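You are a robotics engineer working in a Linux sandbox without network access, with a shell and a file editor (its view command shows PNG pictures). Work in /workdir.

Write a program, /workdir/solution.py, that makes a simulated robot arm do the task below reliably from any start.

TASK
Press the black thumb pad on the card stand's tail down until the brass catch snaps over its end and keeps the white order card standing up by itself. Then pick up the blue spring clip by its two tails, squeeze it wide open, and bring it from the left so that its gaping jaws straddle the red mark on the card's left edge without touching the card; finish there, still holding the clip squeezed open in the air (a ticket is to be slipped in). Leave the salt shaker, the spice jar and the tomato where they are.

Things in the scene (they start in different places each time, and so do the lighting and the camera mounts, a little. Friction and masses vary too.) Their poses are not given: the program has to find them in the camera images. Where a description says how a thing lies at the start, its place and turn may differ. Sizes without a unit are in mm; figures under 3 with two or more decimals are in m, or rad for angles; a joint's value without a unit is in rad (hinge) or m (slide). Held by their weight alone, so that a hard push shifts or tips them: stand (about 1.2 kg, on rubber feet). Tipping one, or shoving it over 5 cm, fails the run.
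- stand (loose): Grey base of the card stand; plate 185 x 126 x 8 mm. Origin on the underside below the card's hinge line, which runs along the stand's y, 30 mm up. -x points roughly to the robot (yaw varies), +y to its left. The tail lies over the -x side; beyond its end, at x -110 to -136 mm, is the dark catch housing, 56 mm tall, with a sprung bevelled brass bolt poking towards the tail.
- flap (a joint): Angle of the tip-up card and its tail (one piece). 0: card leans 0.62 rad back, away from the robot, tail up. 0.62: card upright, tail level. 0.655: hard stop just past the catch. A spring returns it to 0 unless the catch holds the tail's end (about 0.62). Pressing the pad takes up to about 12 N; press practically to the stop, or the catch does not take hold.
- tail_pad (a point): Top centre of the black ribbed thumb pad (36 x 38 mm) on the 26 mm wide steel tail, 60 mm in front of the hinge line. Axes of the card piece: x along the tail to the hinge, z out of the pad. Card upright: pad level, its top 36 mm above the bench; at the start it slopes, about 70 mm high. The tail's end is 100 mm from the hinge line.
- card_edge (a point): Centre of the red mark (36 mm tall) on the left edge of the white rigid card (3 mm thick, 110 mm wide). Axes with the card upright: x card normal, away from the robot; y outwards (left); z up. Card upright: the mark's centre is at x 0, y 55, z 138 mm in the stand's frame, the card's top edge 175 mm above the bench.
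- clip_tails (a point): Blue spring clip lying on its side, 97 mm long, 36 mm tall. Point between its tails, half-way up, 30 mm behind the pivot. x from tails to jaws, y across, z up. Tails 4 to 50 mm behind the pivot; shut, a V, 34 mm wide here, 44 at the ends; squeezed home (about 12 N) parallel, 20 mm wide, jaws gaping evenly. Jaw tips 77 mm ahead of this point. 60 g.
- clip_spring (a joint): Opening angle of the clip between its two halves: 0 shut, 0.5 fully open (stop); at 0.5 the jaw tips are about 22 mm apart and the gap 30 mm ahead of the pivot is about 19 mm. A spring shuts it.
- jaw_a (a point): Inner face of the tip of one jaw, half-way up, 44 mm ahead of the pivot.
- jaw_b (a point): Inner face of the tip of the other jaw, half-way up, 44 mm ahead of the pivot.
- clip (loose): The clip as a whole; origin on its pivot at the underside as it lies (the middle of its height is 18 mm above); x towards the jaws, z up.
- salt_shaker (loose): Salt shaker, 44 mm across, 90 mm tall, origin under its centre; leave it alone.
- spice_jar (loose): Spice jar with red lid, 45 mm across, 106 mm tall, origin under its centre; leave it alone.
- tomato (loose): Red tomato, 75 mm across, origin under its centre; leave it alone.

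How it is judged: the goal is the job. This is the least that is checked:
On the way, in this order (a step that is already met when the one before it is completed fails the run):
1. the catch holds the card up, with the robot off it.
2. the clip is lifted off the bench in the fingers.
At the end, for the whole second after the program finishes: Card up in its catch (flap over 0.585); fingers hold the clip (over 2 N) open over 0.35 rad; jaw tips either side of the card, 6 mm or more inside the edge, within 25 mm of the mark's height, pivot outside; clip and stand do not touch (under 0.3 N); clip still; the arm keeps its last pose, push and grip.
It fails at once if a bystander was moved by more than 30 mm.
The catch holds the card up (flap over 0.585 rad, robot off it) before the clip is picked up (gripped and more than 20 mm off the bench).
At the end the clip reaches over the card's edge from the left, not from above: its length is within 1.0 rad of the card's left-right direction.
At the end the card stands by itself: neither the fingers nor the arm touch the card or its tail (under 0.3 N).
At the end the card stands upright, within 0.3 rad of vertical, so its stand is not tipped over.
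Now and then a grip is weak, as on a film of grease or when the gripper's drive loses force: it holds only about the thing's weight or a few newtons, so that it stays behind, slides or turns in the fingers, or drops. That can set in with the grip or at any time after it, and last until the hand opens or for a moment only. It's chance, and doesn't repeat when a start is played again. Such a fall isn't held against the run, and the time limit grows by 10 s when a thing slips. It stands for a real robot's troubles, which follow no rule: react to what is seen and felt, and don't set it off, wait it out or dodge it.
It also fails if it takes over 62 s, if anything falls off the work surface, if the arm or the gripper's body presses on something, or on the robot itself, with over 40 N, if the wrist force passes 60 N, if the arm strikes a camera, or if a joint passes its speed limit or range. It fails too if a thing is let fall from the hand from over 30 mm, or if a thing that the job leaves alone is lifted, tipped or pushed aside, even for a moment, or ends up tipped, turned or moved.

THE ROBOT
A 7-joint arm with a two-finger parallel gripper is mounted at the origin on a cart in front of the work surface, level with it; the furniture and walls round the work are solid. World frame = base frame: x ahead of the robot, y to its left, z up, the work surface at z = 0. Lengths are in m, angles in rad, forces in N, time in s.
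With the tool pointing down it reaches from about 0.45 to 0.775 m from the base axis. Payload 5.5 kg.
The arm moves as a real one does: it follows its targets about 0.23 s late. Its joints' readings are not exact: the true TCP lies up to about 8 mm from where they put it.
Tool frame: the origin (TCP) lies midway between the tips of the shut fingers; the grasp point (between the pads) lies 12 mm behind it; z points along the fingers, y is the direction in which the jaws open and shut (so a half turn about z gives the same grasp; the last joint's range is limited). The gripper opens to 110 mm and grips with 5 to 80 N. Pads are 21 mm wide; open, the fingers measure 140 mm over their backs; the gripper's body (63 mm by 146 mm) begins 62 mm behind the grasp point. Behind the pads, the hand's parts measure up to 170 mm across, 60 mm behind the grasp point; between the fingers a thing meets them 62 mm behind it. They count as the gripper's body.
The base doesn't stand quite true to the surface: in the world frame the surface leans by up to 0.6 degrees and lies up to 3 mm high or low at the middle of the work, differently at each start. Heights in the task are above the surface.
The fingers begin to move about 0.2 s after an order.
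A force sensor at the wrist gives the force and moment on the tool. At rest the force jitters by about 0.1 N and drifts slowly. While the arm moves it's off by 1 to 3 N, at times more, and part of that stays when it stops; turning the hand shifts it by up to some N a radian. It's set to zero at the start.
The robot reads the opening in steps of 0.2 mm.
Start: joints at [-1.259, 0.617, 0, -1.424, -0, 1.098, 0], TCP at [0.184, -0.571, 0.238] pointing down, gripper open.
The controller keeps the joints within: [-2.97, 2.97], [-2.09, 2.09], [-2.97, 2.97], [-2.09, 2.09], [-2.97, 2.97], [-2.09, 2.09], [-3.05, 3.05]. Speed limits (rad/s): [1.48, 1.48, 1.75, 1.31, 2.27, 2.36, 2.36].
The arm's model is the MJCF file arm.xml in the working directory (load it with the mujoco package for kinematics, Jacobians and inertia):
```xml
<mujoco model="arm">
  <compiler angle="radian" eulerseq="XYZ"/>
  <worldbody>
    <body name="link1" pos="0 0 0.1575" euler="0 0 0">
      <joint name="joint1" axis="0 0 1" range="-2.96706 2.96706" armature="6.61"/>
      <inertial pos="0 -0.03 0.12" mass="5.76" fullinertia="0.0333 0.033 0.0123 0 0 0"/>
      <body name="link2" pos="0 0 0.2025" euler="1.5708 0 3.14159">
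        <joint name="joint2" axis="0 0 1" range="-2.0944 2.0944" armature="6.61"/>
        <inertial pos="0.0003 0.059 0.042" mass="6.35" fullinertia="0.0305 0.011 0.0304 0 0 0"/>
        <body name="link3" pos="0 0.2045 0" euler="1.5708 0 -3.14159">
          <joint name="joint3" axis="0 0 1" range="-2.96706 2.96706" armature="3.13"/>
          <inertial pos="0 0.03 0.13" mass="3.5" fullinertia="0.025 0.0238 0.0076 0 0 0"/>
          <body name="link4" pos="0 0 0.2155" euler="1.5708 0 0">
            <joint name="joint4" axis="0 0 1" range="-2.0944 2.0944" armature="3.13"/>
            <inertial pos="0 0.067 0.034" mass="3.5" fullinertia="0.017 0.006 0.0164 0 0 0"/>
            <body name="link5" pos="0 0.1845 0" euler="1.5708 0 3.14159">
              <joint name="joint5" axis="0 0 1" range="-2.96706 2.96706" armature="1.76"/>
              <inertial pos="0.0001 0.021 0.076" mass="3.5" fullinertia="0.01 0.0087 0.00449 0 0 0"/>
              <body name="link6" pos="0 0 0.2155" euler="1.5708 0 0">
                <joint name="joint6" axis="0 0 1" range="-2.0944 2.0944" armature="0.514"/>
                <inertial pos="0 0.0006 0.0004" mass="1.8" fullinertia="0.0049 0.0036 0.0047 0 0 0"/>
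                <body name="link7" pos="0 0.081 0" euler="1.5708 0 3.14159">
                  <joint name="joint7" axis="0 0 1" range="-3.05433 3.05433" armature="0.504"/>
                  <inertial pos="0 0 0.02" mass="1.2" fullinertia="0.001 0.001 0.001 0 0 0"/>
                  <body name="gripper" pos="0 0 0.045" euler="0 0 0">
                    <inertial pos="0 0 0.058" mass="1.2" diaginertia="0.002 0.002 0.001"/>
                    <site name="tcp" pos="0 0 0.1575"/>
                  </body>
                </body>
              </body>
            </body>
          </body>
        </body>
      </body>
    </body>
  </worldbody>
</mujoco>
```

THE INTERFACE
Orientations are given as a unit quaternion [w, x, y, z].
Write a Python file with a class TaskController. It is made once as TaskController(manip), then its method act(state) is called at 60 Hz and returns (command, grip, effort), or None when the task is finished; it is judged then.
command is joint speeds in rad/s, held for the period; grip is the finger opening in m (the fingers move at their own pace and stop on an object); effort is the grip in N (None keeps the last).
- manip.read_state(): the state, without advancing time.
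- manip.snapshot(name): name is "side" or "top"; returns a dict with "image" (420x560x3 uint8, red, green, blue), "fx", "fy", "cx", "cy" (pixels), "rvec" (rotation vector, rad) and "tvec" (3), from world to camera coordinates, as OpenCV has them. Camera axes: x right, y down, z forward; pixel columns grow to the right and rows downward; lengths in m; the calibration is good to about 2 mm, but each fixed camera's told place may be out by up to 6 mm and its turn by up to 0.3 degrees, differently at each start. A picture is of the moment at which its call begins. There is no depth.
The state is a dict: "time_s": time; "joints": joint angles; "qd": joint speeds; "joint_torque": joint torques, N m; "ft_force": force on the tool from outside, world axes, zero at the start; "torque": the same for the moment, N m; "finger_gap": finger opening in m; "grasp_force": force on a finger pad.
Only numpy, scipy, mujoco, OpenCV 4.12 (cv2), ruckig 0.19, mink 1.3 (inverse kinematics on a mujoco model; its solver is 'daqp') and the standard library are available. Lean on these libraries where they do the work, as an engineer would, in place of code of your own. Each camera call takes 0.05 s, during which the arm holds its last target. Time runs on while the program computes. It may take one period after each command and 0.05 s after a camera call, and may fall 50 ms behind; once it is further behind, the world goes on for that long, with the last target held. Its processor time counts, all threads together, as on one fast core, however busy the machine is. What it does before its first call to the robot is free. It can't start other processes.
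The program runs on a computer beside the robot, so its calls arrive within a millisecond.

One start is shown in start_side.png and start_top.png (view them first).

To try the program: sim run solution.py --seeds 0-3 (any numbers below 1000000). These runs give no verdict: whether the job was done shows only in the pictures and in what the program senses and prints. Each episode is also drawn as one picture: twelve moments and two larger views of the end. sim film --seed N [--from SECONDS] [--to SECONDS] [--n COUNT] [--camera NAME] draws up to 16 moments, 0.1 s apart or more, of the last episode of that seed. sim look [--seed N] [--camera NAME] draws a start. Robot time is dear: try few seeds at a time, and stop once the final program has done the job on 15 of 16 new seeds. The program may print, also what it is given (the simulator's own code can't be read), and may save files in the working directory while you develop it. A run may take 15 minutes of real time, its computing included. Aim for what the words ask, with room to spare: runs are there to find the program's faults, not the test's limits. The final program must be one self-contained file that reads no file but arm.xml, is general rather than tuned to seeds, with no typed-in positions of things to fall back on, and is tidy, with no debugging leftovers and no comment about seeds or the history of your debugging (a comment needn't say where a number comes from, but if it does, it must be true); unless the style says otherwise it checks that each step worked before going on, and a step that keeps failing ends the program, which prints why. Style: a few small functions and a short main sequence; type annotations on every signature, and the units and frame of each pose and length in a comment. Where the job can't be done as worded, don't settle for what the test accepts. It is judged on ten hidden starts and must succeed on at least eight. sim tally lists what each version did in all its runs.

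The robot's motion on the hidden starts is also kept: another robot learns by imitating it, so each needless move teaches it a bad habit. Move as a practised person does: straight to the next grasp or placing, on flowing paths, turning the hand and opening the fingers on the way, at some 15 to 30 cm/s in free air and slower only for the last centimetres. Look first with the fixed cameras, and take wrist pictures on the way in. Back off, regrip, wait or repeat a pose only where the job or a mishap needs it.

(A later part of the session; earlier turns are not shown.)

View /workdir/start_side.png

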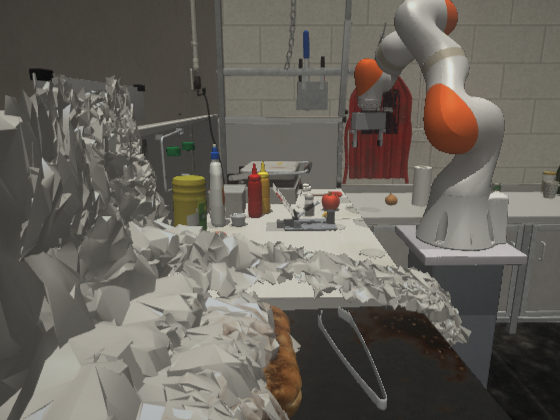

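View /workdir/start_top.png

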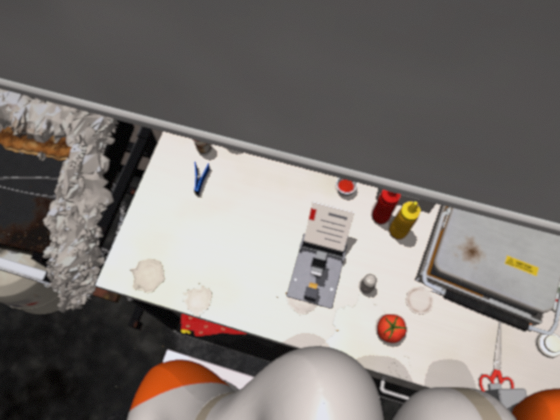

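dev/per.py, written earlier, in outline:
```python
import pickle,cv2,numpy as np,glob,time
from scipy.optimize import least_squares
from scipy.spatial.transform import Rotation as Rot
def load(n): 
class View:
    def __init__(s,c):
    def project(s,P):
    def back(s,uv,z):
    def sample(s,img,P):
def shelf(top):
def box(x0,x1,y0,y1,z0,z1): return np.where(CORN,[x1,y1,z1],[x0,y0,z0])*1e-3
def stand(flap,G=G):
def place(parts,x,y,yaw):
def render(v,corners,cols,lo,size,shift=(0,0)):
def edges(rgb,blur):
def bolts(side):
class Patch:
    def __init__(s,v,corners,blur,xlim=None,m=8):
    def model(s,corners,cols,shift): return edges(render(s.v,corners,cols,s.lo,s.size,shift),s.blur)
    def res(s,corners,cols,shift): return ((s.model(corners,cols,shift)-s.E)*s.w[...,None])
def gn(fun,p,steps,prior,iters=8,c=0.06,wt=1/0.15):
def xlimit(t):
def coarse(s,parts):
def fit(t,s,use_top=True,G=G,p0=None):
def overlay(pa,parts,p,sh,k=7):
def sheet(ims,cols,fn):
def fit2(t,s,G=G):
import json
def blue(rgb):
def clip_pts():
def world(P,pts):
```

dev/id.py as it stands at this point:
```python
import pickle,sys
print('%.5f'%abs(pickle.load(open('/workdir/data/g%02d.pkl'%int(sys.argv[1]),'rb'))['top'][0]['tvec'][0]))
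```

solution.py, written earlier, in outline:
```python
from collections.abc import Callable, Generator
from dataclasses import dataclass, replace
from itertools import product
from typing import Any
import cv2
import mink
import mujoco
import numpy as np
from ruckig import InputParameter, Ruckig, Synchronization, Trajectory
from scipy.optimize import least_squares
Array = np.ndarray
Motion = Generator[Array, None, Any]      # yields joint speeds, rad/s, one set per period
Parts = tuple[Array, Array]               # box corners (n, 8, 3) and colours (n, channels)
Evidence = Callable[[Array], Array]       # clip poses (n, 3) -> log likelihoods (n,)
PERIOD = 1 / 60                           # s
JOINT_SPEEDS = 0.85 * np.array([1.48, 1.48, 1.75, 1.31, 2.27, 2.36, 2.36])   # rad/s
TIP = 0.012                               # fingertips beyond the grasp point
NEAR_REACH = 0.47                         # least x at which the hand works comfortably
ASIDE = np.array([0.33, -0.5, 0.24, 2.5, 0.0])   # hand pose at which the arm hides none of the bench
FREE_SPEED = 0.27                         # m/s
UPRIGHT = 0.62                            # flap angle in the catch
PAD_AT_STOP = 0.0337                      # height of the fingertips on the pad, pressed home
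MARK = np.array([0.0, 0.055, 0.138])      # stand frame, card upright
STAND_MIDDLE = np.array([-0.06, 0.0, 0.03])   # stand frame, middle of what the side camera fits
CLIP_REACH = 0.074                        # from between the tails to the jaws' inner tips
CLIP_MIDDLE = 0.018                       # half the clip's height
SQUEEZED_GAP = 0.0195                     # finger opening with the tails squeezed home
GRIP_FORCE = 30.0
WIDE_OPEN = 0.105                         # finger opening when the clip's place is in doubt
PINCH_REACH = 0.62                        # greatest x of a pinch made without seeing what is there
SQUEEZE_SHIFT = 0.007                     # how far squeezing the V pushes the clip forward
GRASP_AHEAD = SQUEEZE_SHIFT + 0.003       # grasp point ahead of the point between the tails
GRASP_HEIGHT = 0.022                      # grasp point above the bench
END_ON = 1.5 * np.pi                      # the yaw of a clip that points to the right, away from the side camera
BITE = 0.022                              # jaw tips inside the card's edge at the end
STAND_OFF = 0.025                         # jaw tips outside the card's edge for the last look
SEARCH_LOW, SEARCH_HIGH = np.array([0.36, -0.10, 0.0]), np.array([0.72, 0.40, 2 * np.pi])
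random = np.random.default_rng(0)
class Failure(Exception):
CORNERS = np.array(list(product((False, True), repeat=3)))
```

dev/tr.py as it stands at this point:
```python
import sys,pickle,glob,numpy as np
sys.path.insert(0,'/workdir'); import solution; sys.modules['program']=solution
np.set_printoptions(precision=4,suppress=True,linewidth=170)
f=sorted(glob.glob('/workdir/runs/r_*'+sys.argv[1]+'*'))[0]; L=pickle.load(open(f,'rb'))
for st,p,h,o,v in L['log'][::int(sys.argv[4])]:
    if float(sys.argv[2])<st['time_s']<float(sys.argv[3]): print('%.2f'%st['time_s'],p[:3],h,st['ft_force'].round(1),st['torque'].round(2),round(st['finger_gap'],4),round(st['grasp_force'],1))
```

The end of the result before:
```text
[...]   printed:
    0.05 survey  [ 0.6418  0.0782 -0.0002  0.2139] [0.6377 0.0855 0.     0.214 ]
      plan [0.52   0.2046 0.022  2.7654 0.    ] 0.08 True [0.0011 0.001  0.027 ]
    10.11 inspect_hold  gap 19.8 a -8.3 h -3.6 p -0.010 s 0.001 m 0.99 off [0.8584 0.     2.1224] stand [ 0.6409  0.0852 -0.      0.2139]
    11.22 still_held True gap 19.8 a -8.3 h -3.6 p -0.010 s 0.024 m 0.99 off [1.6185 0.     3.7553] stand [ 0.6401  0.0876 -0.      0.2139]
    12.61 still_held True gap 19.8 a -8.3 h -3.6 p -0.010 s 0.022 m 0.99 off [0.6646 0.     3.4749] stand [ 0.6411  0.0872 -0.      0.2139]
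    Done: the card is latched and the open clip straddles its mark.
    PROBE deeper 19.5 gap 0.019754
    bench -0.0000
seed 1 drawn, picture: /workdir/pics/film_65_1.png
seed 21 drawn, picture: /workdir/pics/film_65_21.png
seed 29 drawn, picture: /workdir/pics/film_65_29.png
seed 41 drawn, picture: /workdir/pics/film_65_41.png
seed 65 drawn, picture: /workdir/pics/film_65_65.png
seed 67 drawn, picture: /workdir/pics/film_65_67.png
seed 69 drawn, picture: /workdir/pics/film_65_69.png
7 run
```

```bash
cd /workdir/dev; export OMP_NUM_THREADS=1 OPENBLAS_NUM_THREADS=1; cp ../runs/* ../keep/; cat > chk.py <<'E'
import sys,pickle,glob; sys.path.insert(0,'/workdir')
from solution import *; sys.modules['program']=sys.modules['solution']
from per import sheet
np.set_printoptions(precision=3,suppress=True,linewidth=170)
ims=[]
for f in sorted(glob.glob('/workdir/runs/r_*')):
    L=pickle.load(open(f,'rb')); lg=L['log']
    t=np.array([l[0]['time_s'] for l in lg]); F=np.array([l[0]['ft_force'] for l in lg]); g=np.array([l[0]['grasp_force'] for l in lg]); H=np.array([l[2] for l in lg]); q=np.array([l[0]['joints'] for l in lg])
    k=np.argmax(F[:,2]*(t<8)); after=t>t[k]+.6
    from scipy.ndimage import median_filter
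    dF=np.linalg.norm(F-median_filter(F,(45,1)),axis=1); free=after&(g<.1)
    v=np.linalg.norm(np.diff(H[:,:3],axis=0),axis=1)/np.diff(t)
    st=[(round(float(t[i]),1),round(float(x),2)) for i,x in enumerate(np.diff(t)) if x>.075]
    print(f[-11:-4],'press %.1f'%F[k,2],'free dF %.1f @%.1f'%(dF[free].max(),t[free][dF[free].argmax()]),'vmax %.2f'%v.max(),'q4 %.3f q7 %.2f q3 %.2f'%(abs(q[:,3]).max(),abs(q[:,6]).max(),abs(q[:,2]).max()),'stalls',st)
    a,b=L['pics'][1][4]['image'],L['pics'][-1][4]['image']
    d=np.dstack([a[...,0],b[...,1],b[...,2]])[170:270,180:370]
    im=cv2.resize(np.hstack([a[170:270,180:370],b[170:270,180:370]]),None,fx=2.6,fy=2.6); cv2.putText(im,f[-11:-4],(5,20),0,.7,(255,255,0),2); ims.append(im)
sheet(ims,2,'/workdir/pics/b.png')
E
python chk.py; for s in 41 69 29; do python id.py $s; done; python tr.py $(python id.py 69) 7.5 15 9; sim film --seed 41 --from 6.5 --to 10 --n 6 --camera top
```

View /workdir/pics/b.png

```text
0.19324 press 27.6 free dF 2.0 @6.8 vmax 0.27 q4 1.900 q7 1.51 q3 0.00 stalls [(0.0, 0.44), (12.6, 0.12)]
0.20040 press 32.8 free dF 2.0 @5.8 vmax 0.27 q4 2.047 q7 1.61 q3 0.00 stalls [(0.0, 0.77), (13.4, 0.12)]
0.20636 press 29.9 free dF 1.9 @6.8 vmax 0.27 q4 1.918 q7 1.97 q3 0.00 stalls [(0.0, 0.66), (12.4, 0.12)]
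0.21298 press 31.4 free dF 2.0 @7.4 vmax 0.29 q4 1.952 q7 2.21 q3 0.00 stalls [(0.0, 0.61), (13.9, 0.12)]
0.22754 press 34.9 free dF 2.2 @6.2 vmax 0.29 q4 2.023 q7 1.63 q3 0.00 stalls [(0.0, 0.78), (10.6, 0.16), (18.4, 0.12)]
0.23118 press 30.2 free dF 2.4 @10.5 vmax 0.27 q4 1.887 q7 1.35 q3 0.00 stalls [(0.0, 0.62), (9.8, 0.37), (14.7, 0.14), (26.9, 0.12)]
0.24082 press 38.9 free dF 2.0 @8.0 vmax 0.27 q4 1.823 q7 1.73 q3 0.00 stalls [(0.0, 0.69), (9.8, 0.22), (22.2, 0.12)]
0.20636
0.23118
0.21298
7.51 [0.4549 0.2421 0.0521] [0.4594 0.236  0.0737 2.9457 0.    ] [0.2 2.4 0.3] [ 0.05  0.05 -0.  ] 0.105 0.0
7.66 [0.4549 0.2421 0.0474] [ 0.4561  0.2406  0.0602  2.9368 -0.    ] [ 0.8  1.  -0.6] [0.03 0.03 0.  ] 0.105 0.0
7.81 [0.4549 0.2421 0.0436] [ 0.4551  0.2417  0.0514  2.9317 -0.0002] [0.4 1.4 0.1] [-0.    0.01 -0.  ] 0.105 0.0
7.96 [0.4549 0.2421 0.0399] [ 0.4549  0.242   0.0462  2.93   -0.0001] [ 0.4  0.8 -0.4] [ 0.    0.02 -0.  ] 0.105 0.0
8.11 [0.4549 0.2421 0.0361] [ 0.4549  0.2421  0.0421  2.9296 -0.    ] [ 0.5  1.2 -0. ] [0.   0.01 0.  ] 0.105 0.0
8.26 [0.4549 0.2421 0.0324] [ 0.4549  0.2421  0.0383  2.9295 -0.    ] [0.6 0.8 0.2] [ 0.    0.01 -0.01] 0.105 0.0
8.41 [0.4549 0.2421 0.0286] [ 0.4549  0.2421  0.0345  2.9294 -0.    ] [0.5 1.1 0. ] [-0.01  0.   -0.01] 0.105 0.0
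8.56 [0.4549 0.2421 0.0249] [ 0.4549  0.2421  0.0308  2.9294 -0.    ] [1.1 1.2 0.2] [ 0. -0. -0.] 0.105 0.0
8.71 [0.4549 0.2421 0.0214] [ 0.4549  0.2421  0.027   2.9294 -0.    ] [ 0.7  0.7 -0.1] [0.   0.02 0.01] 0.105 0.0
8.86 [0.4549 0.2421 0.0211] [ 0.4548  0.2421  0.0235  2.9294 -0.    ] [ 0.6  0.9 -0.2] [0.01 0.01 0.  ] 0.105 0.0
9.01 [0.4549 0.2421 0.0211] [ 0.4548  0.2421  0.0218  2.9294 -0.0001] [ 0.7  1.  -0.2] [ 0.01 -0.01 -0.02] 0.104 0.0
9.16 [0.4549 0.2421 0.0211] [ 0.4548  0.2421  0.0213  2.9294 -0.    ] [ 0.7  1.2 -0.1] [0.01 0.   0.  ] 0.0793 0.0
9.31 [0.4549 0.2421 0.0211] [ 0.4549  0.2421  0.0211  2.9294 -0.    ] [ 0.6  1.2 -0.2] [ 0.01  0.01 -0.01] 0.0547 0.0
9.46 [0.4549 0.2421 0.0211] [ 0.4549  0.2421  0.0211  2.9294 -0.    ] [ 0.7  1.1 -0.3] [ 0.   -0.02 -0.  ] 0.039 0.0
9.61 [0.4549 0.2421 0.0211] [ 0.4549  0.2421  0.0211  2.9294 -0.    ] [ 0.6  1.2 -0.2] [ 0.01 -0.01 -0.01] 0.024 0.0
9.76 [0.4549 0.2421 0.0211] [ 0.4549  0.2421  0.0211  2.9294 -0.    ] [ 0.7  1.1 -0.2] [-0.   -0.   -0.02] 0.009 0.2
10.26 [0.4549 0.2421 0.0223] [0.4549 0.2422 0.0212 2.9295 0.    ] [-0.3  0.9  3.8] [0.1  0.16 0.02] 0.0038 30.0
10.41 [0.4549 0.2421 0.037 ] [ 0.4548  0.2421  0.0219  2.9295 -0.0001] [ 0.9  0.8 -1.3] [-0.01  0.    0.  ] 0.0086 0.0
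10.56 [0.4549 0.2421 0.0618] [ 0.4548  0.2421  0.0305  2.9294 -0.0004] [ 0.8  0.4 -1.6] [-0.01 -0.01 -0.01] 0.0631 0.0
10.71 [0.4516 0.2428 0.0753] [ 0.455   0.2422  0.0495  2.9296 -0.0001] [0.7 1.3 0.8] [ 0.02 -0.01 -0.02] 0.1023 0.0
10.86 [0.4442 0.2436 0.0761] [0.4533 0.2426 0.0665 2.9419 0.0003] [1.3 0.6 1.4] [ 0.   -0.02 -0.01] 0.105 0.0
11.01 [0.4367 0.2444 0.0761] [0.4479 0.2433 0.0735 3.0148 0.0004] [0.9 1.1 0.9] [-0.02 -0.02 -0.01] 0.105 0.0
11.16 [0.4293 0.2452 0.076 ] [0.4408 0.244  0.0755 3.1715 0.0001] [ 0.5  1.5 -0.3] [ 0.02  0.01 -0.  ] 0.105 0.0
11.31 [0.4219 0.246  0.068 ] [0.4335 0.2448 0.0758 3.375  0.0001] [1.  1.3 0.5] [ 0.01 -0.01  0.01] 0.105 0.0
11.46 [0.4147 0.2468 0.054 ] [0.4263 0.2457 0.0715 3.5751 0.0003] [0.7 2.2 1.2] [-0.    0.03  0.02] 0.105 0.0
11.61 [0.4125 0.2474 0.0482] [0.419  0.2465 0.0609 3.7153 0.    ] [-0.1  1.9 -0.5] [0.   0.03 0.02] 0.105 0.0
11.76 [0.4125 0.2474 0.0445] [ 0.4145  0.2471  0.0523  3.7754 -0.0001] [ 0.   2.4 -0.8] [0.03 0.02 0.03] 0.105 0.0
11.91 [0.4125 0.2474 0.0407] [ 0.413   0.2473  0.0471  3.7931 -0.0001] [0.3 2.3 0.1] [0.01 0.02 0.01] 0.105 0.0
12.06 [0.4125 0.2474 0.037 ] [ 0.4126  0.2474  0.043   3.7977 -0.    ] [ 0.2  2.1 -0.1] [0.   0.02 0.  ] 0.105 0.0
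12.21 [0.4125 0.2474 0.0332] [ 0.4125  0.2474  0.0391  3.7988 -0.    ] [0.2 2.1 0.1] [-0.    0.    0.01] 0.105 0.0
12.36 [0.4125 0.2474 0.0295] [ 0.4125  0.2474  0.0354  3.7991 -0.    ] [0.3 2.  0.4] [-0.01  0.   -0.02] 0.105 0.0
12.51 [0.4125 0.2474 0.0257] [ 0.4125  0.2474  0.0316  3.7992 -0.    ] [0.3 2.2 0.1] [0.01 0.01 0.01] 0.105 0.0
12.66 [0.4125 0.2474 0.022 ] [ 0.4125  0.2474  0.0278  3.7992 -0.    ] [0.  2.  0.2] [-0.01  0.01  0.  ] 0.105 0.0
12.81 [0.4125 0.2474 0.0211] [ 0.4125  0.2474  0.0242  3.7992 -0.    ] [ 0.3  2.1 -0.4] [0.01 0.01 0.02] 0.105 0.0
12.96 [0.4125 0.2474 0.0211] [ 0.4125  0.2474  0.022   3.7992 -0.0001] [0.6 2.1 0. ] [ 0.02 -0.    0.03] 0.105 0.0
13.11 [0.4125 0.2474 0.0211] [ 0.4125  0.2474  0.0213  3.7992 -0.    ] [0.6 2.2 0.1] [-0.01  0.01  0.01] 0.0857 0.0
13.26 [0.4125 0.2474 0.0211] [ 0.4125  0.2474  0.0212  3.7992 -0.    ] [0.4 1.9 0.3] [0.03 0.04 0.03] 0.0588 0.1
13.41 [0.4125 0.2474 0.0211] [ 0.4125  0.2474  0.0211  3.7992 -0.    ] [0.4 1.8 0.2] [0.02 0.02 0.01] 0.0424 0.0
13.56 [0.4125 0.2474 0.0211] [ 0.4125  0.2474  0.0211  3.7992 -0.    ] [0.3 1.9 0.2] [-0.    0.    0.04] 0.0274 0.0
13.71 [0.4125 0.2474 0.0211] [ 0.4125  0.2474  0.0211  3.7992 -0.    ] [-0.2  1.8  1.6] [-0.11 -0.07 -0.08] 0.0124 13.2
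13.86 [0.4125 0.2474 0.025 ] [ 0.4125  0.2474  0.0211  3.7992 -0.    ] [0.3 2.1 0.3] [ 0.09 -0.    0.02] 0.0119 30.9
14.01 [0.4125 0.2474 0.0467] [ 0.4124  0.2473  0.0235  3.7992 -0.0003] [ 0.6  2.  -1.9] [-0.02  0.03  0.01] 0.0119 30.9
14.16 [0.4125 0.2474 0.0847] [ 0.4124  0.2473  0.0371  3.7992 -0.0007] [ 0.7  1.3 -2.5] [-0.03  0.02  0.02] 0.0119 30.9
14.31 [0.4137 0.2462 0.1209] [ 0.4128  0.2476  0.066   3.7992 -0.0005] [-0.3  1.7 -0.9] [ 0.    0.03 -0.01] 0.0119 30.9
14.46 [0.4286 0.234  0.1389] [0.414  0.247  0.1006 3.8038 0.    ] [-0.3  3.2  0.5] [0.07 0.06 0.03] 0.0119 30.9
14.61 [0.4608 0.2183 0.1411] [0.4227 0.2399 0.1259 3.8485 0.0003] [-1.3  3.   0.6] [ 0.04  0.13 -0.01] 0.0119 30.9
14.88 [0.4961 0.2027 0.1411] [0.4696 0.2156 0.1398 4.0317 0.0004] [ 1.5  1.9 -0.4] [-0.07 -0.14  0.02] 0.0119 30.9
picture: /workdir/dev/pics/part_0_41.png
```

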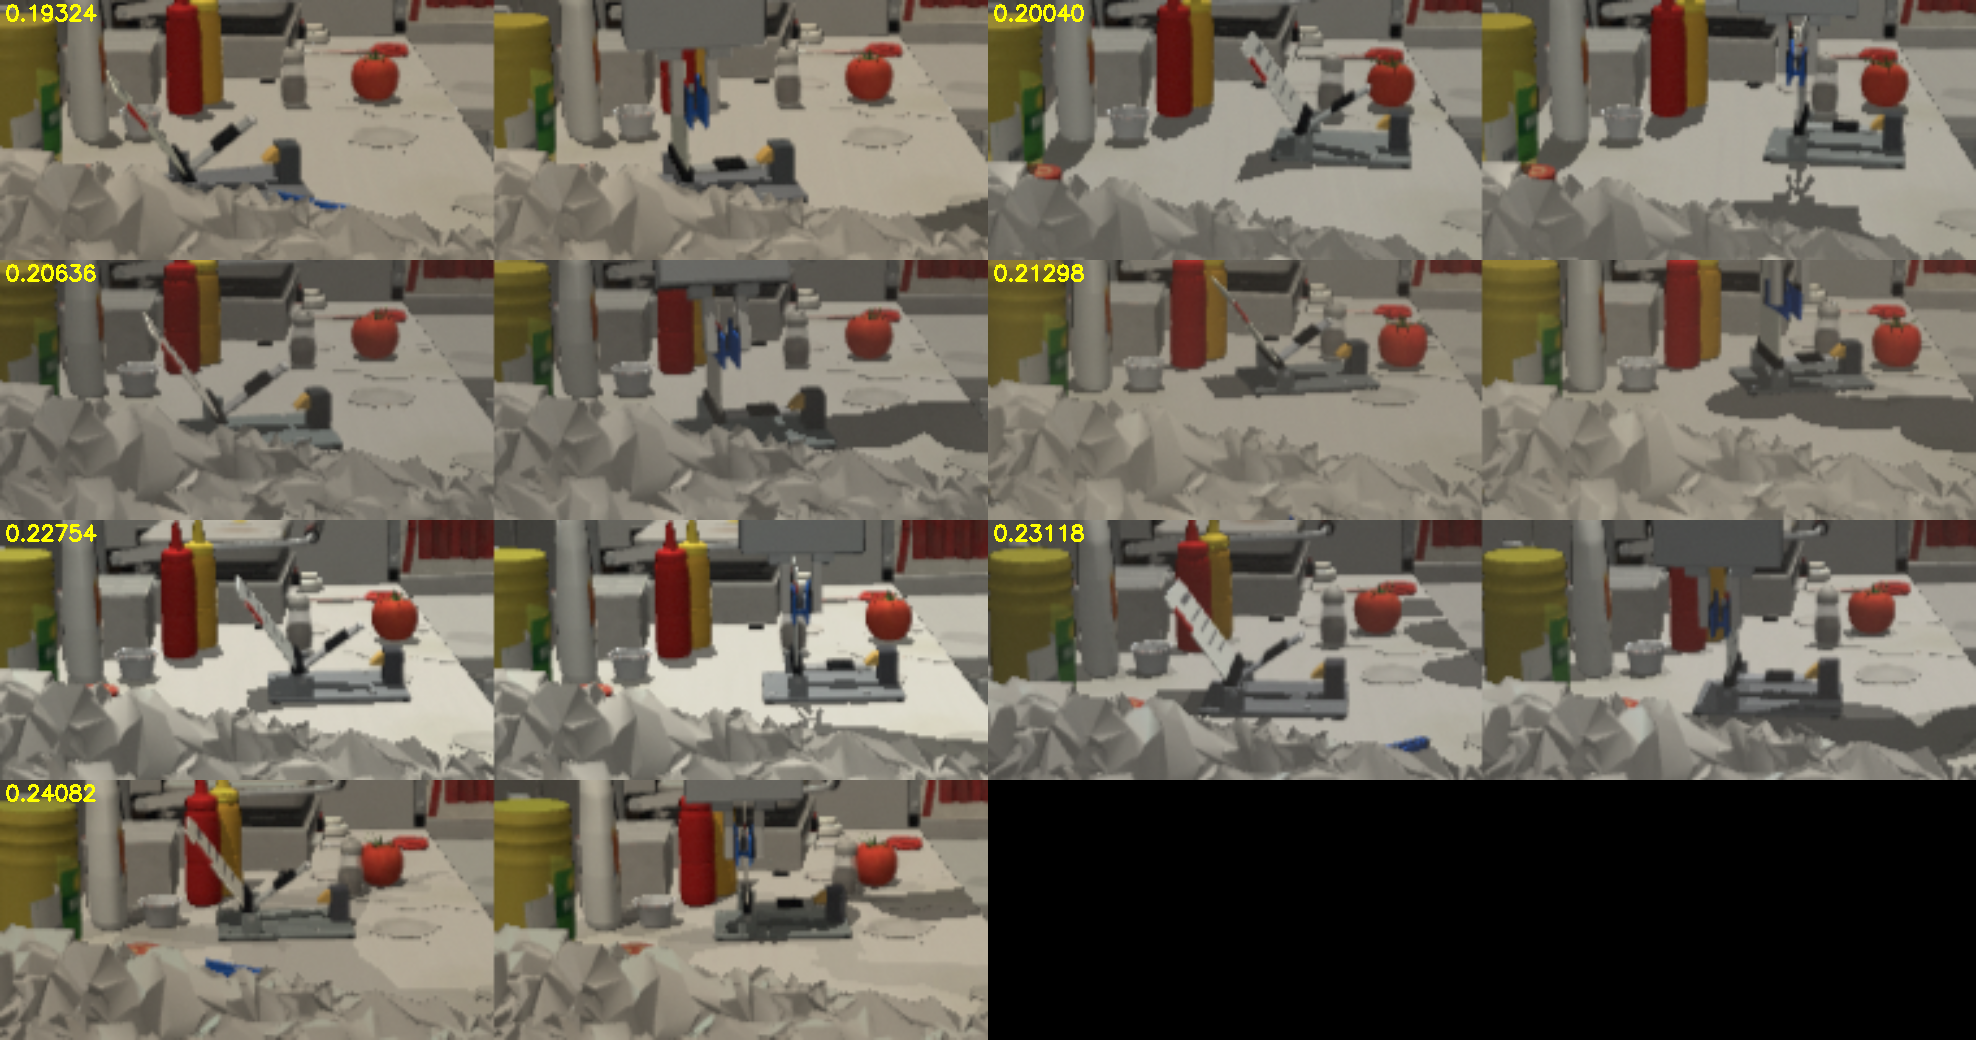

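View /workdir/dev/pics/part_0_41.png

```bash
cd /workdir/dev; export OMP_NUM_THREADS=1 OPENBLAS_NUM_THREADS=1; python tr.py 24082 2.9 6.6 4 | cut -c1-150; python tr.py 20636 6.9 9.6 7; python - <<'E'
import sys,pickle,glob; sys.path.insert(0,'/workdir')
from solution import *; sys.modules['program']=sys.modules['solution']
L=pickle.load(open(glob.glob('/workdir/runs/*20636*')[0],'rb'))
a,b=L['pics'][0][4]['image'],L['pics'][-2][4]['image']
cv2.imwrite('/workdir/pics/a.png',cv2.resize(np.hstack([a[90:220,140:300],b[90:220,140:300]]),None,fx=5,fy=5)[...,::-1])
E
```

View /workdir/pics/a.png

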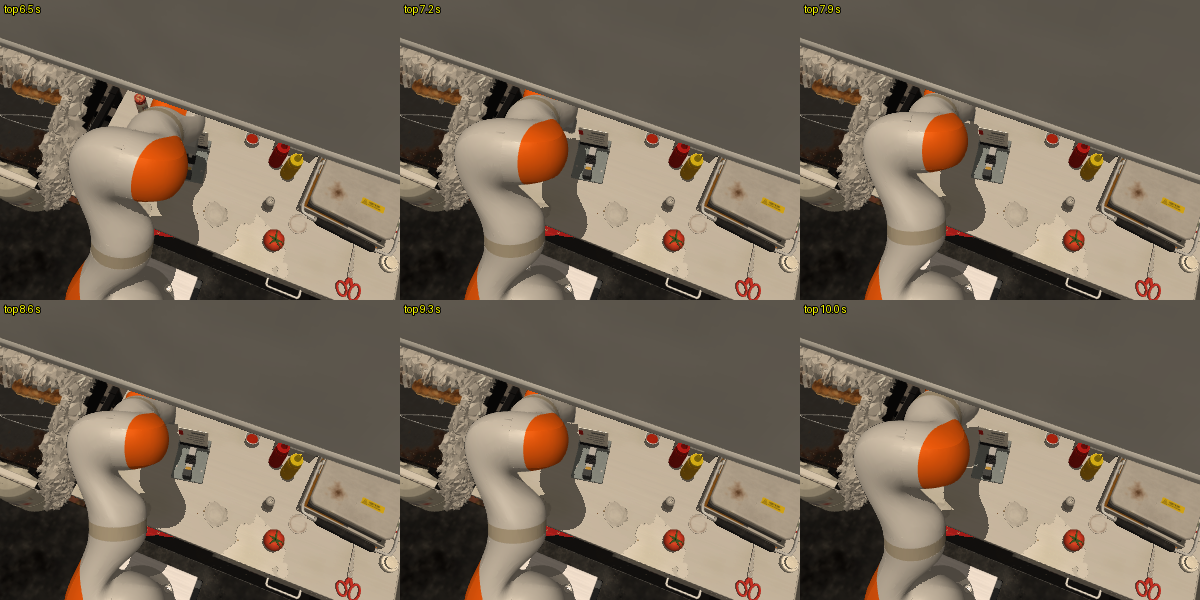

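```text
2.94 [ 0.534  -0.1543  0.1379] [ 0.5046 -0.1923  0.1586  2.9998  0.0003] [-0.4  0.   1.1] [ 0.02 -0.03  0.01] 0.0259 0.0
3.01 [ 0.5373 -0.1506  0.1284] [ 0.5146 -0.1801  0.1541  3.0332  0.0005] [0.  0.3 0.7] [ 0.05 -0.06  0.03] 0.0259 0.0
3.08 [ 0.5405 -0.1477  0.119 ] [ 0.5228 -0.1698  0.148   3.0596  0.0006] [-0.3 -0.3  0.4] [ 0.06 -0.05  0.01] 0.0259 0.0
3.14 [ 0.5436 -0.1448  0.1098] [ 0.529  -0.1619  0.1406  3.0803  0.0005] [-0.4 -0.3 -0.2] [ 0.04 -0.03  0.01] 0.0259 0.0
3.21 [ 0.5462 -0.1424  0.1027] [ 0.5339 -0.156   0.1323  3.0971  0.0003] [ 0.3 -0.5  0. ] [ 0.04 -0.02  0.01] 0.0259 0.0
3.27 [ 0.5469 -0.1417  0.098 ] [ 0.5379 -0.1514  0.1236  3.1117  0.0002] [ 0.2 -0.5  0.2] [ 0.02 -0.    0.01] 0.0259 0.0
3.34 [ 0.5468 -0.1417  0.095 ] [ 0.5413 -0.1478  0.1154  3.1243  0.    ] [ 0.3 -0.8 -0.6] [ 0.03 -0.01  0.01] 0.0259 0.0
3.41 [ 0.5457 -0.1417  0.0903] [ 0.5436 -0.1452  0.1085  3.1337 -0.0001] [-0.1 -0.3 -1.4] [ 0.02 -0.01  0.02] 0.0259 0.0
3.48 [ 0.5432 -0.1417  0.0855] [ 0.545  -0.1436  0.1029  3.1395 -0.    ] [ 0.4 -0.5 -0.3] [ 0.   -0.01  0.02] 0.0259 0.0
3.54 [ 0.5406 -0.1417  0.0807] [ 0.5454 -0.1428  0.0978  3.1429  0.    ] [ 0.  -1.   0.3] [ 0.02 -0.02  0.01] 0.0259 0.0
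3.61 [ 0.5379 -0.1417  0.0759] [ 0.5448 -0.1423  0.0929  3.1449  0.0001] [-0.3 -1.4  0.3] [-0.02  0.01  0.01] 0.0259 0.0
3.67 [ 0.5352 -0.1418  0.0711] [ 0.5428 -0.1422  0.0881  3.1455 -0.0013] [-12.2  -3.6  11.5] [-0.62  2.46 -0.2 ] 0.0259 5.6
3.74 [ 0.5326 -0.1418  0.0663] [ 0.5406 -0.1421  0.0832  3.1461 -0.0016] [-9.8 -3.1  8. ] [-0.52  1.89 -0.16] 0.0259 4.2
3.81 [ 0.5299 -0.1418  0.0618] [ 0.5384 -0.142   0.0784  3.1464 -0.0015] [-9.1 -3.3  7.6] [-0.58  1.78 -0.12] 0.0259 3.7
3.88 [ 0.5281 -0.1418  0.059 ] [ 0.536  -0.142   0.0736  3.1466 -0.0013] [-7.2 -3.1  5.8] [-0.6   1.29 -0.11] 0.0259 2.9
3.94 [ 0.5279 -0.1418  0.058 ] [ 0.5337 -0.142   0.069   3.1467 -0.0006] [-1.8 -3.5  3.4] [-0.59  0.27  0.  ] 0.0259 1.8
4.01 [ 0.5277 -0.1418  0.0572] [ 0.5318 -0.142   0.0651  3.147   0.0004] [ 1.4 -2.   2.1] [-0.25 -0.45  0.09] 0.0259 1.2
4.08 [ 0.5276 -0.1418  0.0563] [ 0.5303 -0.1419  0.0622  3.1471  0.0006] [ 1.7 -1.7  2. ] [-0.11 -0.52  0.07] 0.0259 1.3
4.14 [ 0.5274 -0.1418  0.0555] [ 0.5294 -0.1419  0.0601  3.1472  0.0008] [ 2.  -1.3  2.4] [-0.12 -0.53  0.07] 0.0259 1.3
4.21 [ 0.5272 -0.1418  0.0546] [ 0.5291 -0.1419  0.0588  3.1473  0.0015] [ 4.3 -0.8 10.6] [-0.15 -0.91  0.12] 0.0259 5.2
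4.28 [ 0.527  -0.1418  0.0538] [ 0.5288 -0.1419  0.0577  3.1473  0.002 ] [ 5.  -0.6 12.3] [-0.14 -1.06  0.13] 0.0259 6.0
4.34 [ 0.5286 -0.1419  0.0567] [ 0.5286 -0.1419  0.0567  3.1474  0.0023] [ 5.5 -0.2 13.9] [-0.14 -1.14  0.11] 0.0259 6.7
4.41 [ 0.5285 -0.1419  0.0574] [ 0.5284 -0.1419  0.0558  3.1474  0.0025] [ 5.8 -0.3 14.3] [-0.16 -1.2   0.13] 0.0259 7.3
4.47 [ 0.5282 -0.1419  0.0606] [ 0.5284 -0.1419  0.0557  3.1474  0.0026] [ 4.1 -0.4  9.8] [-0.09 -0.87  0.11] 0.0259 5.0
4.54 [ 0.5276 -0.1419  0.0677] [ 0.5284 -0.1419  0.0563  3.1474  0.0025] [ 3.  -0.9  2.4] [-0.02 -0.67  0.08] 0.0259 1.5
4.61 [ 0.5268 -0.1419  0.078 ] [ 0.5284 -0.1419  0.058   3.1474  0.0024] [ 2.8 -1.3  2.1] [-0.03 -0.6   0.07] 0.0259 1.5
4.67 [ 0.5258 -0.1419  0.0894] [ 0.5282 -0.1419  0.0617  3.1474  0.0022] [ 2.2 -1.   0.8] [-0.04 -0.47  0.06] 0.0259 1.2
4.74 [ 0.5249 -0.1418  0.0999] [ 0.5277 -0.1419  0.0678  3.1474  0.0019] [ 1.5 -1.7  1.6] [-0.05 -0.42  0.04] 0.0259 1.0
4.81 [ 0.5253 -0.1418  0.1075] [ 0.5271 -0.1419  0.076   3.1474  0.0016] [ 1.9 -1.2  0.9] [ 0.   -0.5   0.07] 0.0259 1.1
4.88 [ 0.5287 -0.1418  0.1111] [ 0.5266 -0.1419  0.0852  3.1473  0.0016] [ 1.8 -1.1  1. ] [-0.01 -0.43  0.03] 0.0259 0.8
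4.94 [ 0.5346 -0.1418  0.1107] [ 0.5266 -0.1419  0.094   3.1473  0.0021] [ 3.9 -0.7 -0.7] [ 0.05 -0.95  0.08] 0.0259 2.3
5.01 [ 0.5408 -0.1417  0.1076] [ 0.5275 -0.1419  0.1008  3.1473  0.0015] [-0.6 -1.   0.9] [-0.04  0.06  0.02] 0.0259 0.0
5.08 [ 0.5452 -0.1417  0.1037] [ 0.53   -0.1419  0.105   3.1471  0.0009] [-1.9 -1.   1.3] [-0.01  0.07  0.03] 0.0259 0.0
5.14 [ 0.5468 -0.1417  0.0997] [ 0.534  -0.1419  0.1065  3.1471  0.0008] [-1.  -1.3  1.1] [-0.02  0.03 -0.  ] 0.0259 0.0
5.21 [ 0.5469 -0.1417  0.096 ] [ 0.5383 -0.1418  0.1058  3.1472  0.0007] [-0.  -1.2  0.7] [ 0.01 -0.01  0.02] 0.0259 0.0
5.28 [ 0.5462 -0.1417  0.0915] [ 0.5418 -0.1418  0.1036  3.1472  0.0006] [ 0.2 -1.   0.9] [-0.01 -0.04  0.  ] 0.0259 0.0
5.34 [ 0.5439 -0.1417  0.0867] [ 0.544  -0.1417  0.1007  3.1472  0.0004] [-0.1 -1.5  0.1] [-0.01 -0.02  0.01] 0.0259 0.0
5.41 [ 0.5412 -0.1417  0.0819] [ 0.545  -0.1417  0.0972  3.1472  0.0003] [ 0.5 -1.2  0.2] [-0.03 -0.05  0.01] 0.0259 0.0
5.47 [ 0.5386 -0.1417  0.0771] [ 0.5448 -0.1418  0.0931  3.1472  0.0003] [ 0.5 -1.   0.4] [-0.04 -0.02  0.03] 0.0259 0.0
5.54 [ 0.5359 -0.1417  0.0723] [ 0.5435 -0.1417  0.0887  3.1471  0.0001] [-0.3 -1.4  3.2] [-0.09  0.14  0.  ] 0.0259 1.1
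5.61 [ 0.5332 -0.1418  0.0675] [ 0.5417 -0.1418  0.0842  3.1471  0.0001] [-0.8 -1.1  3.5] [-0.1   0.23 -0.01] 0.0259 1.3
5.67 [ 0.5306 -0.1418  0.0628] [ 0.5395 -0.1418  0.0796  3.1471  0.    ] [-1.8 -1.5  3.8] [-0.14  0.31 -0.01] 0.0259 1.4
5.74 [ 0.5284 -0.1418  0.0594] [ 0.5371 -0.1418  0.0748  3.1471 -0.0001] [-2.1 -2.   3.7] [-0.21  0.38 -0.01] 0.0259 1.5
5.81 [ 0.5279 -0.1418  0.0581] [ 0.5346 -0.1419  0.0701  3.1471  0.0002] [ 0.5 -1.7  2.3] [-0.23 -0.28  0.05] 0.0259 1.5
5.88 [ 0.5278 -0.1418  0.0574] [ 0.5325 -0.1419  0.066   3.1472  0.0008] [ 2.9 -1.4  1.6] [-0.09 -0.7   0.07] 0.0259 1.5
5.94 [ 0.5276 -0.1418  0.0565] [ 0.5308 -0.1418  0.0628  3.1472  0.0008] [ 3.  -1.5  1.9] [-0.08 -0.69  0.1 ] 0.0259 1.5
6.01 [ 0.5274 -0.1418  0.0557] [ 0.5297 -0.1419  0.0606  3.1472  0.001 ] [ 3.2 -1.4  2.1] [-0.08 -0.7   0.09] 0.0259 1.5
6.08 [ 0.5272 -0.1418  0.0548] [ 0.5291 -0.1419  0.059   3.1473  0.0013] [ 4.8 -0.6  9.8] [-0.13 -0.98  0.12] 0.0259 5.2
6.14 [ 0.5271 -0.1418  0.054 ] [ 0.5288 -0.1419  0.0579  3.1473  0.0019] [ 5.4 -0.5 11.6] [-0.1  -1.04  0.11] 0.0259 6.0
6.21 [ 0.5269 -0.1418  0.0531] [ 0.5286 -0.1419  0.0569  3.1474  0.0022] [ 5.8 -0.2 12.9] [-0.12 -1.09  0.12] 0.0259 6.8
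6.28 [ 0.5267 -0.1418  0.0523] [ 0.5284 -0.1419  0.056   3.1474  0.0024] [ 5.9 -0.1 14.4] [-0.08 -1.13  0.13] 0.0259 7.5
6.34 [ 0.5265 -0.1418  0.0514] [ 0.5283 -0.1419  0.0551  3.1474  0.0025] [ 6.1  0.1 15.4] [-0.12 -1.14  0.13] 0.0259 8.2
6.41 [ 0.5263 -0.1418  0.0506] [ 0.5281 -0.1419  0.0543  3.1474  0.0026] [ 6.   0.1 15.5] [-0.08 -1.2   0.14] 0.0259 8.0
6.47 [ 0.5262 -0.1418  0.0497] [ 0.5279 -0.1419  0.0533  3.1474  0.0027] [ 7.1 -0.3  8.5] [-0.05 -1.46  0.16] 0.0259 4.4
6.54 [ 0.526  -0.1418  0.0489] [ 0.5276 -0.1419  0.0524  3.1474  0.0026] [ 6.1 -0.6  6. ] [-0.05 -1.37  0.15] 0.0259 3.3
6.94 [0.5879 0.183  0.0968] [0.5451 0.1596 0.105  3.3216 0.0672] [-0.5  0.2  0.8] [-0.03  0.16 -0.01] 0.08 0.0
7.06 [0.6124 0.1933 0.0925] [0.5654 0.1715 0.1009 3.3311 0.1157] [ 0.3 -0.9  0.5] [-0.06  0.19 -0.03] 0.08 0.0
7.17 [0.6369 0.2035 0.0881] [0.5885 0.1823 0.0966 3.3409 0.1674] [ 0.1 -0.2  0. ] [-0.09  0.25 -0.02] 0.08 0.0
7.29 [0.6566 0.2137 0.0837] [0.6125 0.1928 0.0923 3.3508 0.2202] [ 0.5 -0.6  0.2] [-0.09  0.32 -0.01] 0.08 0.0
7.41 [0.6648 0.2202 0.0762] [0.6353 0.203  0.088  3.3606 0.2725] [ 1.6 -0.6  0. ] [-0.14  0.34 -0.03] 0.08 0.0
7.53 [0.6654 0.2208 0.0661] [0.6521 0.2122 0.0827 3.3681 0.3143] [ 1.7 -0.1  1.2] [-0.08  0.35 -0.  ] 0.08 0.0
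7.64 [0.6654 0.2209 0.056 ] [0.6605 0.2175 0.075  3.3724 0.3365] [ 0.7 -1.1  0.5] [-0.13  0.43 -0.03] 0.08 0.0
7.76 [0.6654 0.2211 0.0459] [0.6638 0.2197 0.0658 3.375  0.3452] [ 0.8 -0.5  0.4] [-0.13  0.48 -0.01] 0.08 0.0
7.88 [0.6654 0.2212 0.0358] [0.6649 0.2206 0.056  3.3771 0.3484] [ 0.8 -0.9 -0.3] [-0.13  0.46 -0.01] 0.08 0.0
7.99 [0.6654 0.2213 0.0266] [0.6653 0.221  0.046  3.3789 0.3495] [ 0.2 -0.4  0.2] [-0.14  0.48 -0.01] 0.08 0.0
8.11 [0.6654 0.2215 0.0241] [0.6654 0.2212 0.0362 3.3807 0.3497] [ 0.1 -0.8 -0. ] [-0.15  0.49 -0.02] 0.08 0.0
8.22 [0.6654 0.2215 0.0241] [0.6654 0.2213 0.029  3.3824 0.3496] [ 0.4 -1.  -0.4] [-0.15  0.51 -0.02] 0.08 0.0
8.34 [0.6654 0.2215 0.0241] [0.6654 0.2214 0.0258 3.3834 0.3498] [ 0.3 -1.1 -0.5] [-0.15  0.51 -0.03] 0.08 0.0
8.46 [0.6654 0.2215 0.0241] [0.6654 0.2215 0.0247 3.3839 0.3499] [-0.1 -1.1 -0.2] [-0.15  0.51 -0.03] 0.064 0.0
8.57 [0.6654 0.2215 0.0241] [0.6654 0.2215 0.0243 3.384  0.35  ] [ 0.2 -1.  -0. ] [-0.15  0.49 -0.03] 0.0493 0.0
8.69 [0.6654 0.2215 0.0241] [0.6654 0.2215 0.0242 3.3841 0.35  ] [ 0.4 -0.8  0.1] [-0.17  0.49 -0.04] 0.0374 0.1
8.81 [0.6654 0.2215 0.0241] [0.6655 0.2215 0.0242 3.3841 0.3502] [-0.5 -0.2  4.3] [0.19 0.33 0.05] 0.0257 10.7
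8.93 [0.6654 0.2215 0.0244] [0.6657 0.2216 0.0244 3.3841 0.3507] [-0.1 -0.3  5.4] [0.   0.33 0.03] 0.02 28.7
9.04 [0.6654 0.2215 0.0311] [0.6656 0.2216 0.0244 3.3841 0.3506] [ 1.2 -0.3  2.3] [-0.08  0.3  -0.02] 0.02 28.7
9.16 [0.6654 0.2215 0.0497] [0.6653 0.2214 0.0264 3.3841 0.3496] [ 0.3 -0.9 -1.7] [-0.15  0.54 -0.01] 0.02 28.7
9.28 [0.6654 0.2215 0.0787] [0.6653 0.2214 0.0355 3.3841 0.3493] [ 0.2 -1.  -2.5] [-0.16  0.6  -0.03] 0.02 28.7
9.39 [0.6654 0.2214 0.1094] [0.6655 0.2215 0.0545 3.3841 0.3493] [ 0.3 -1.2 -2. ] [-0.18  0.54 -0.02] 0.02 28.7
9.51 [0.6617 0.2197 0.1321] [0.6658 0.2215 0.0806 3.3841 0.3497] [ 0.7 -0.4 -1.1] [-0.16  0.51 -0.01] 0.02 28.7
```

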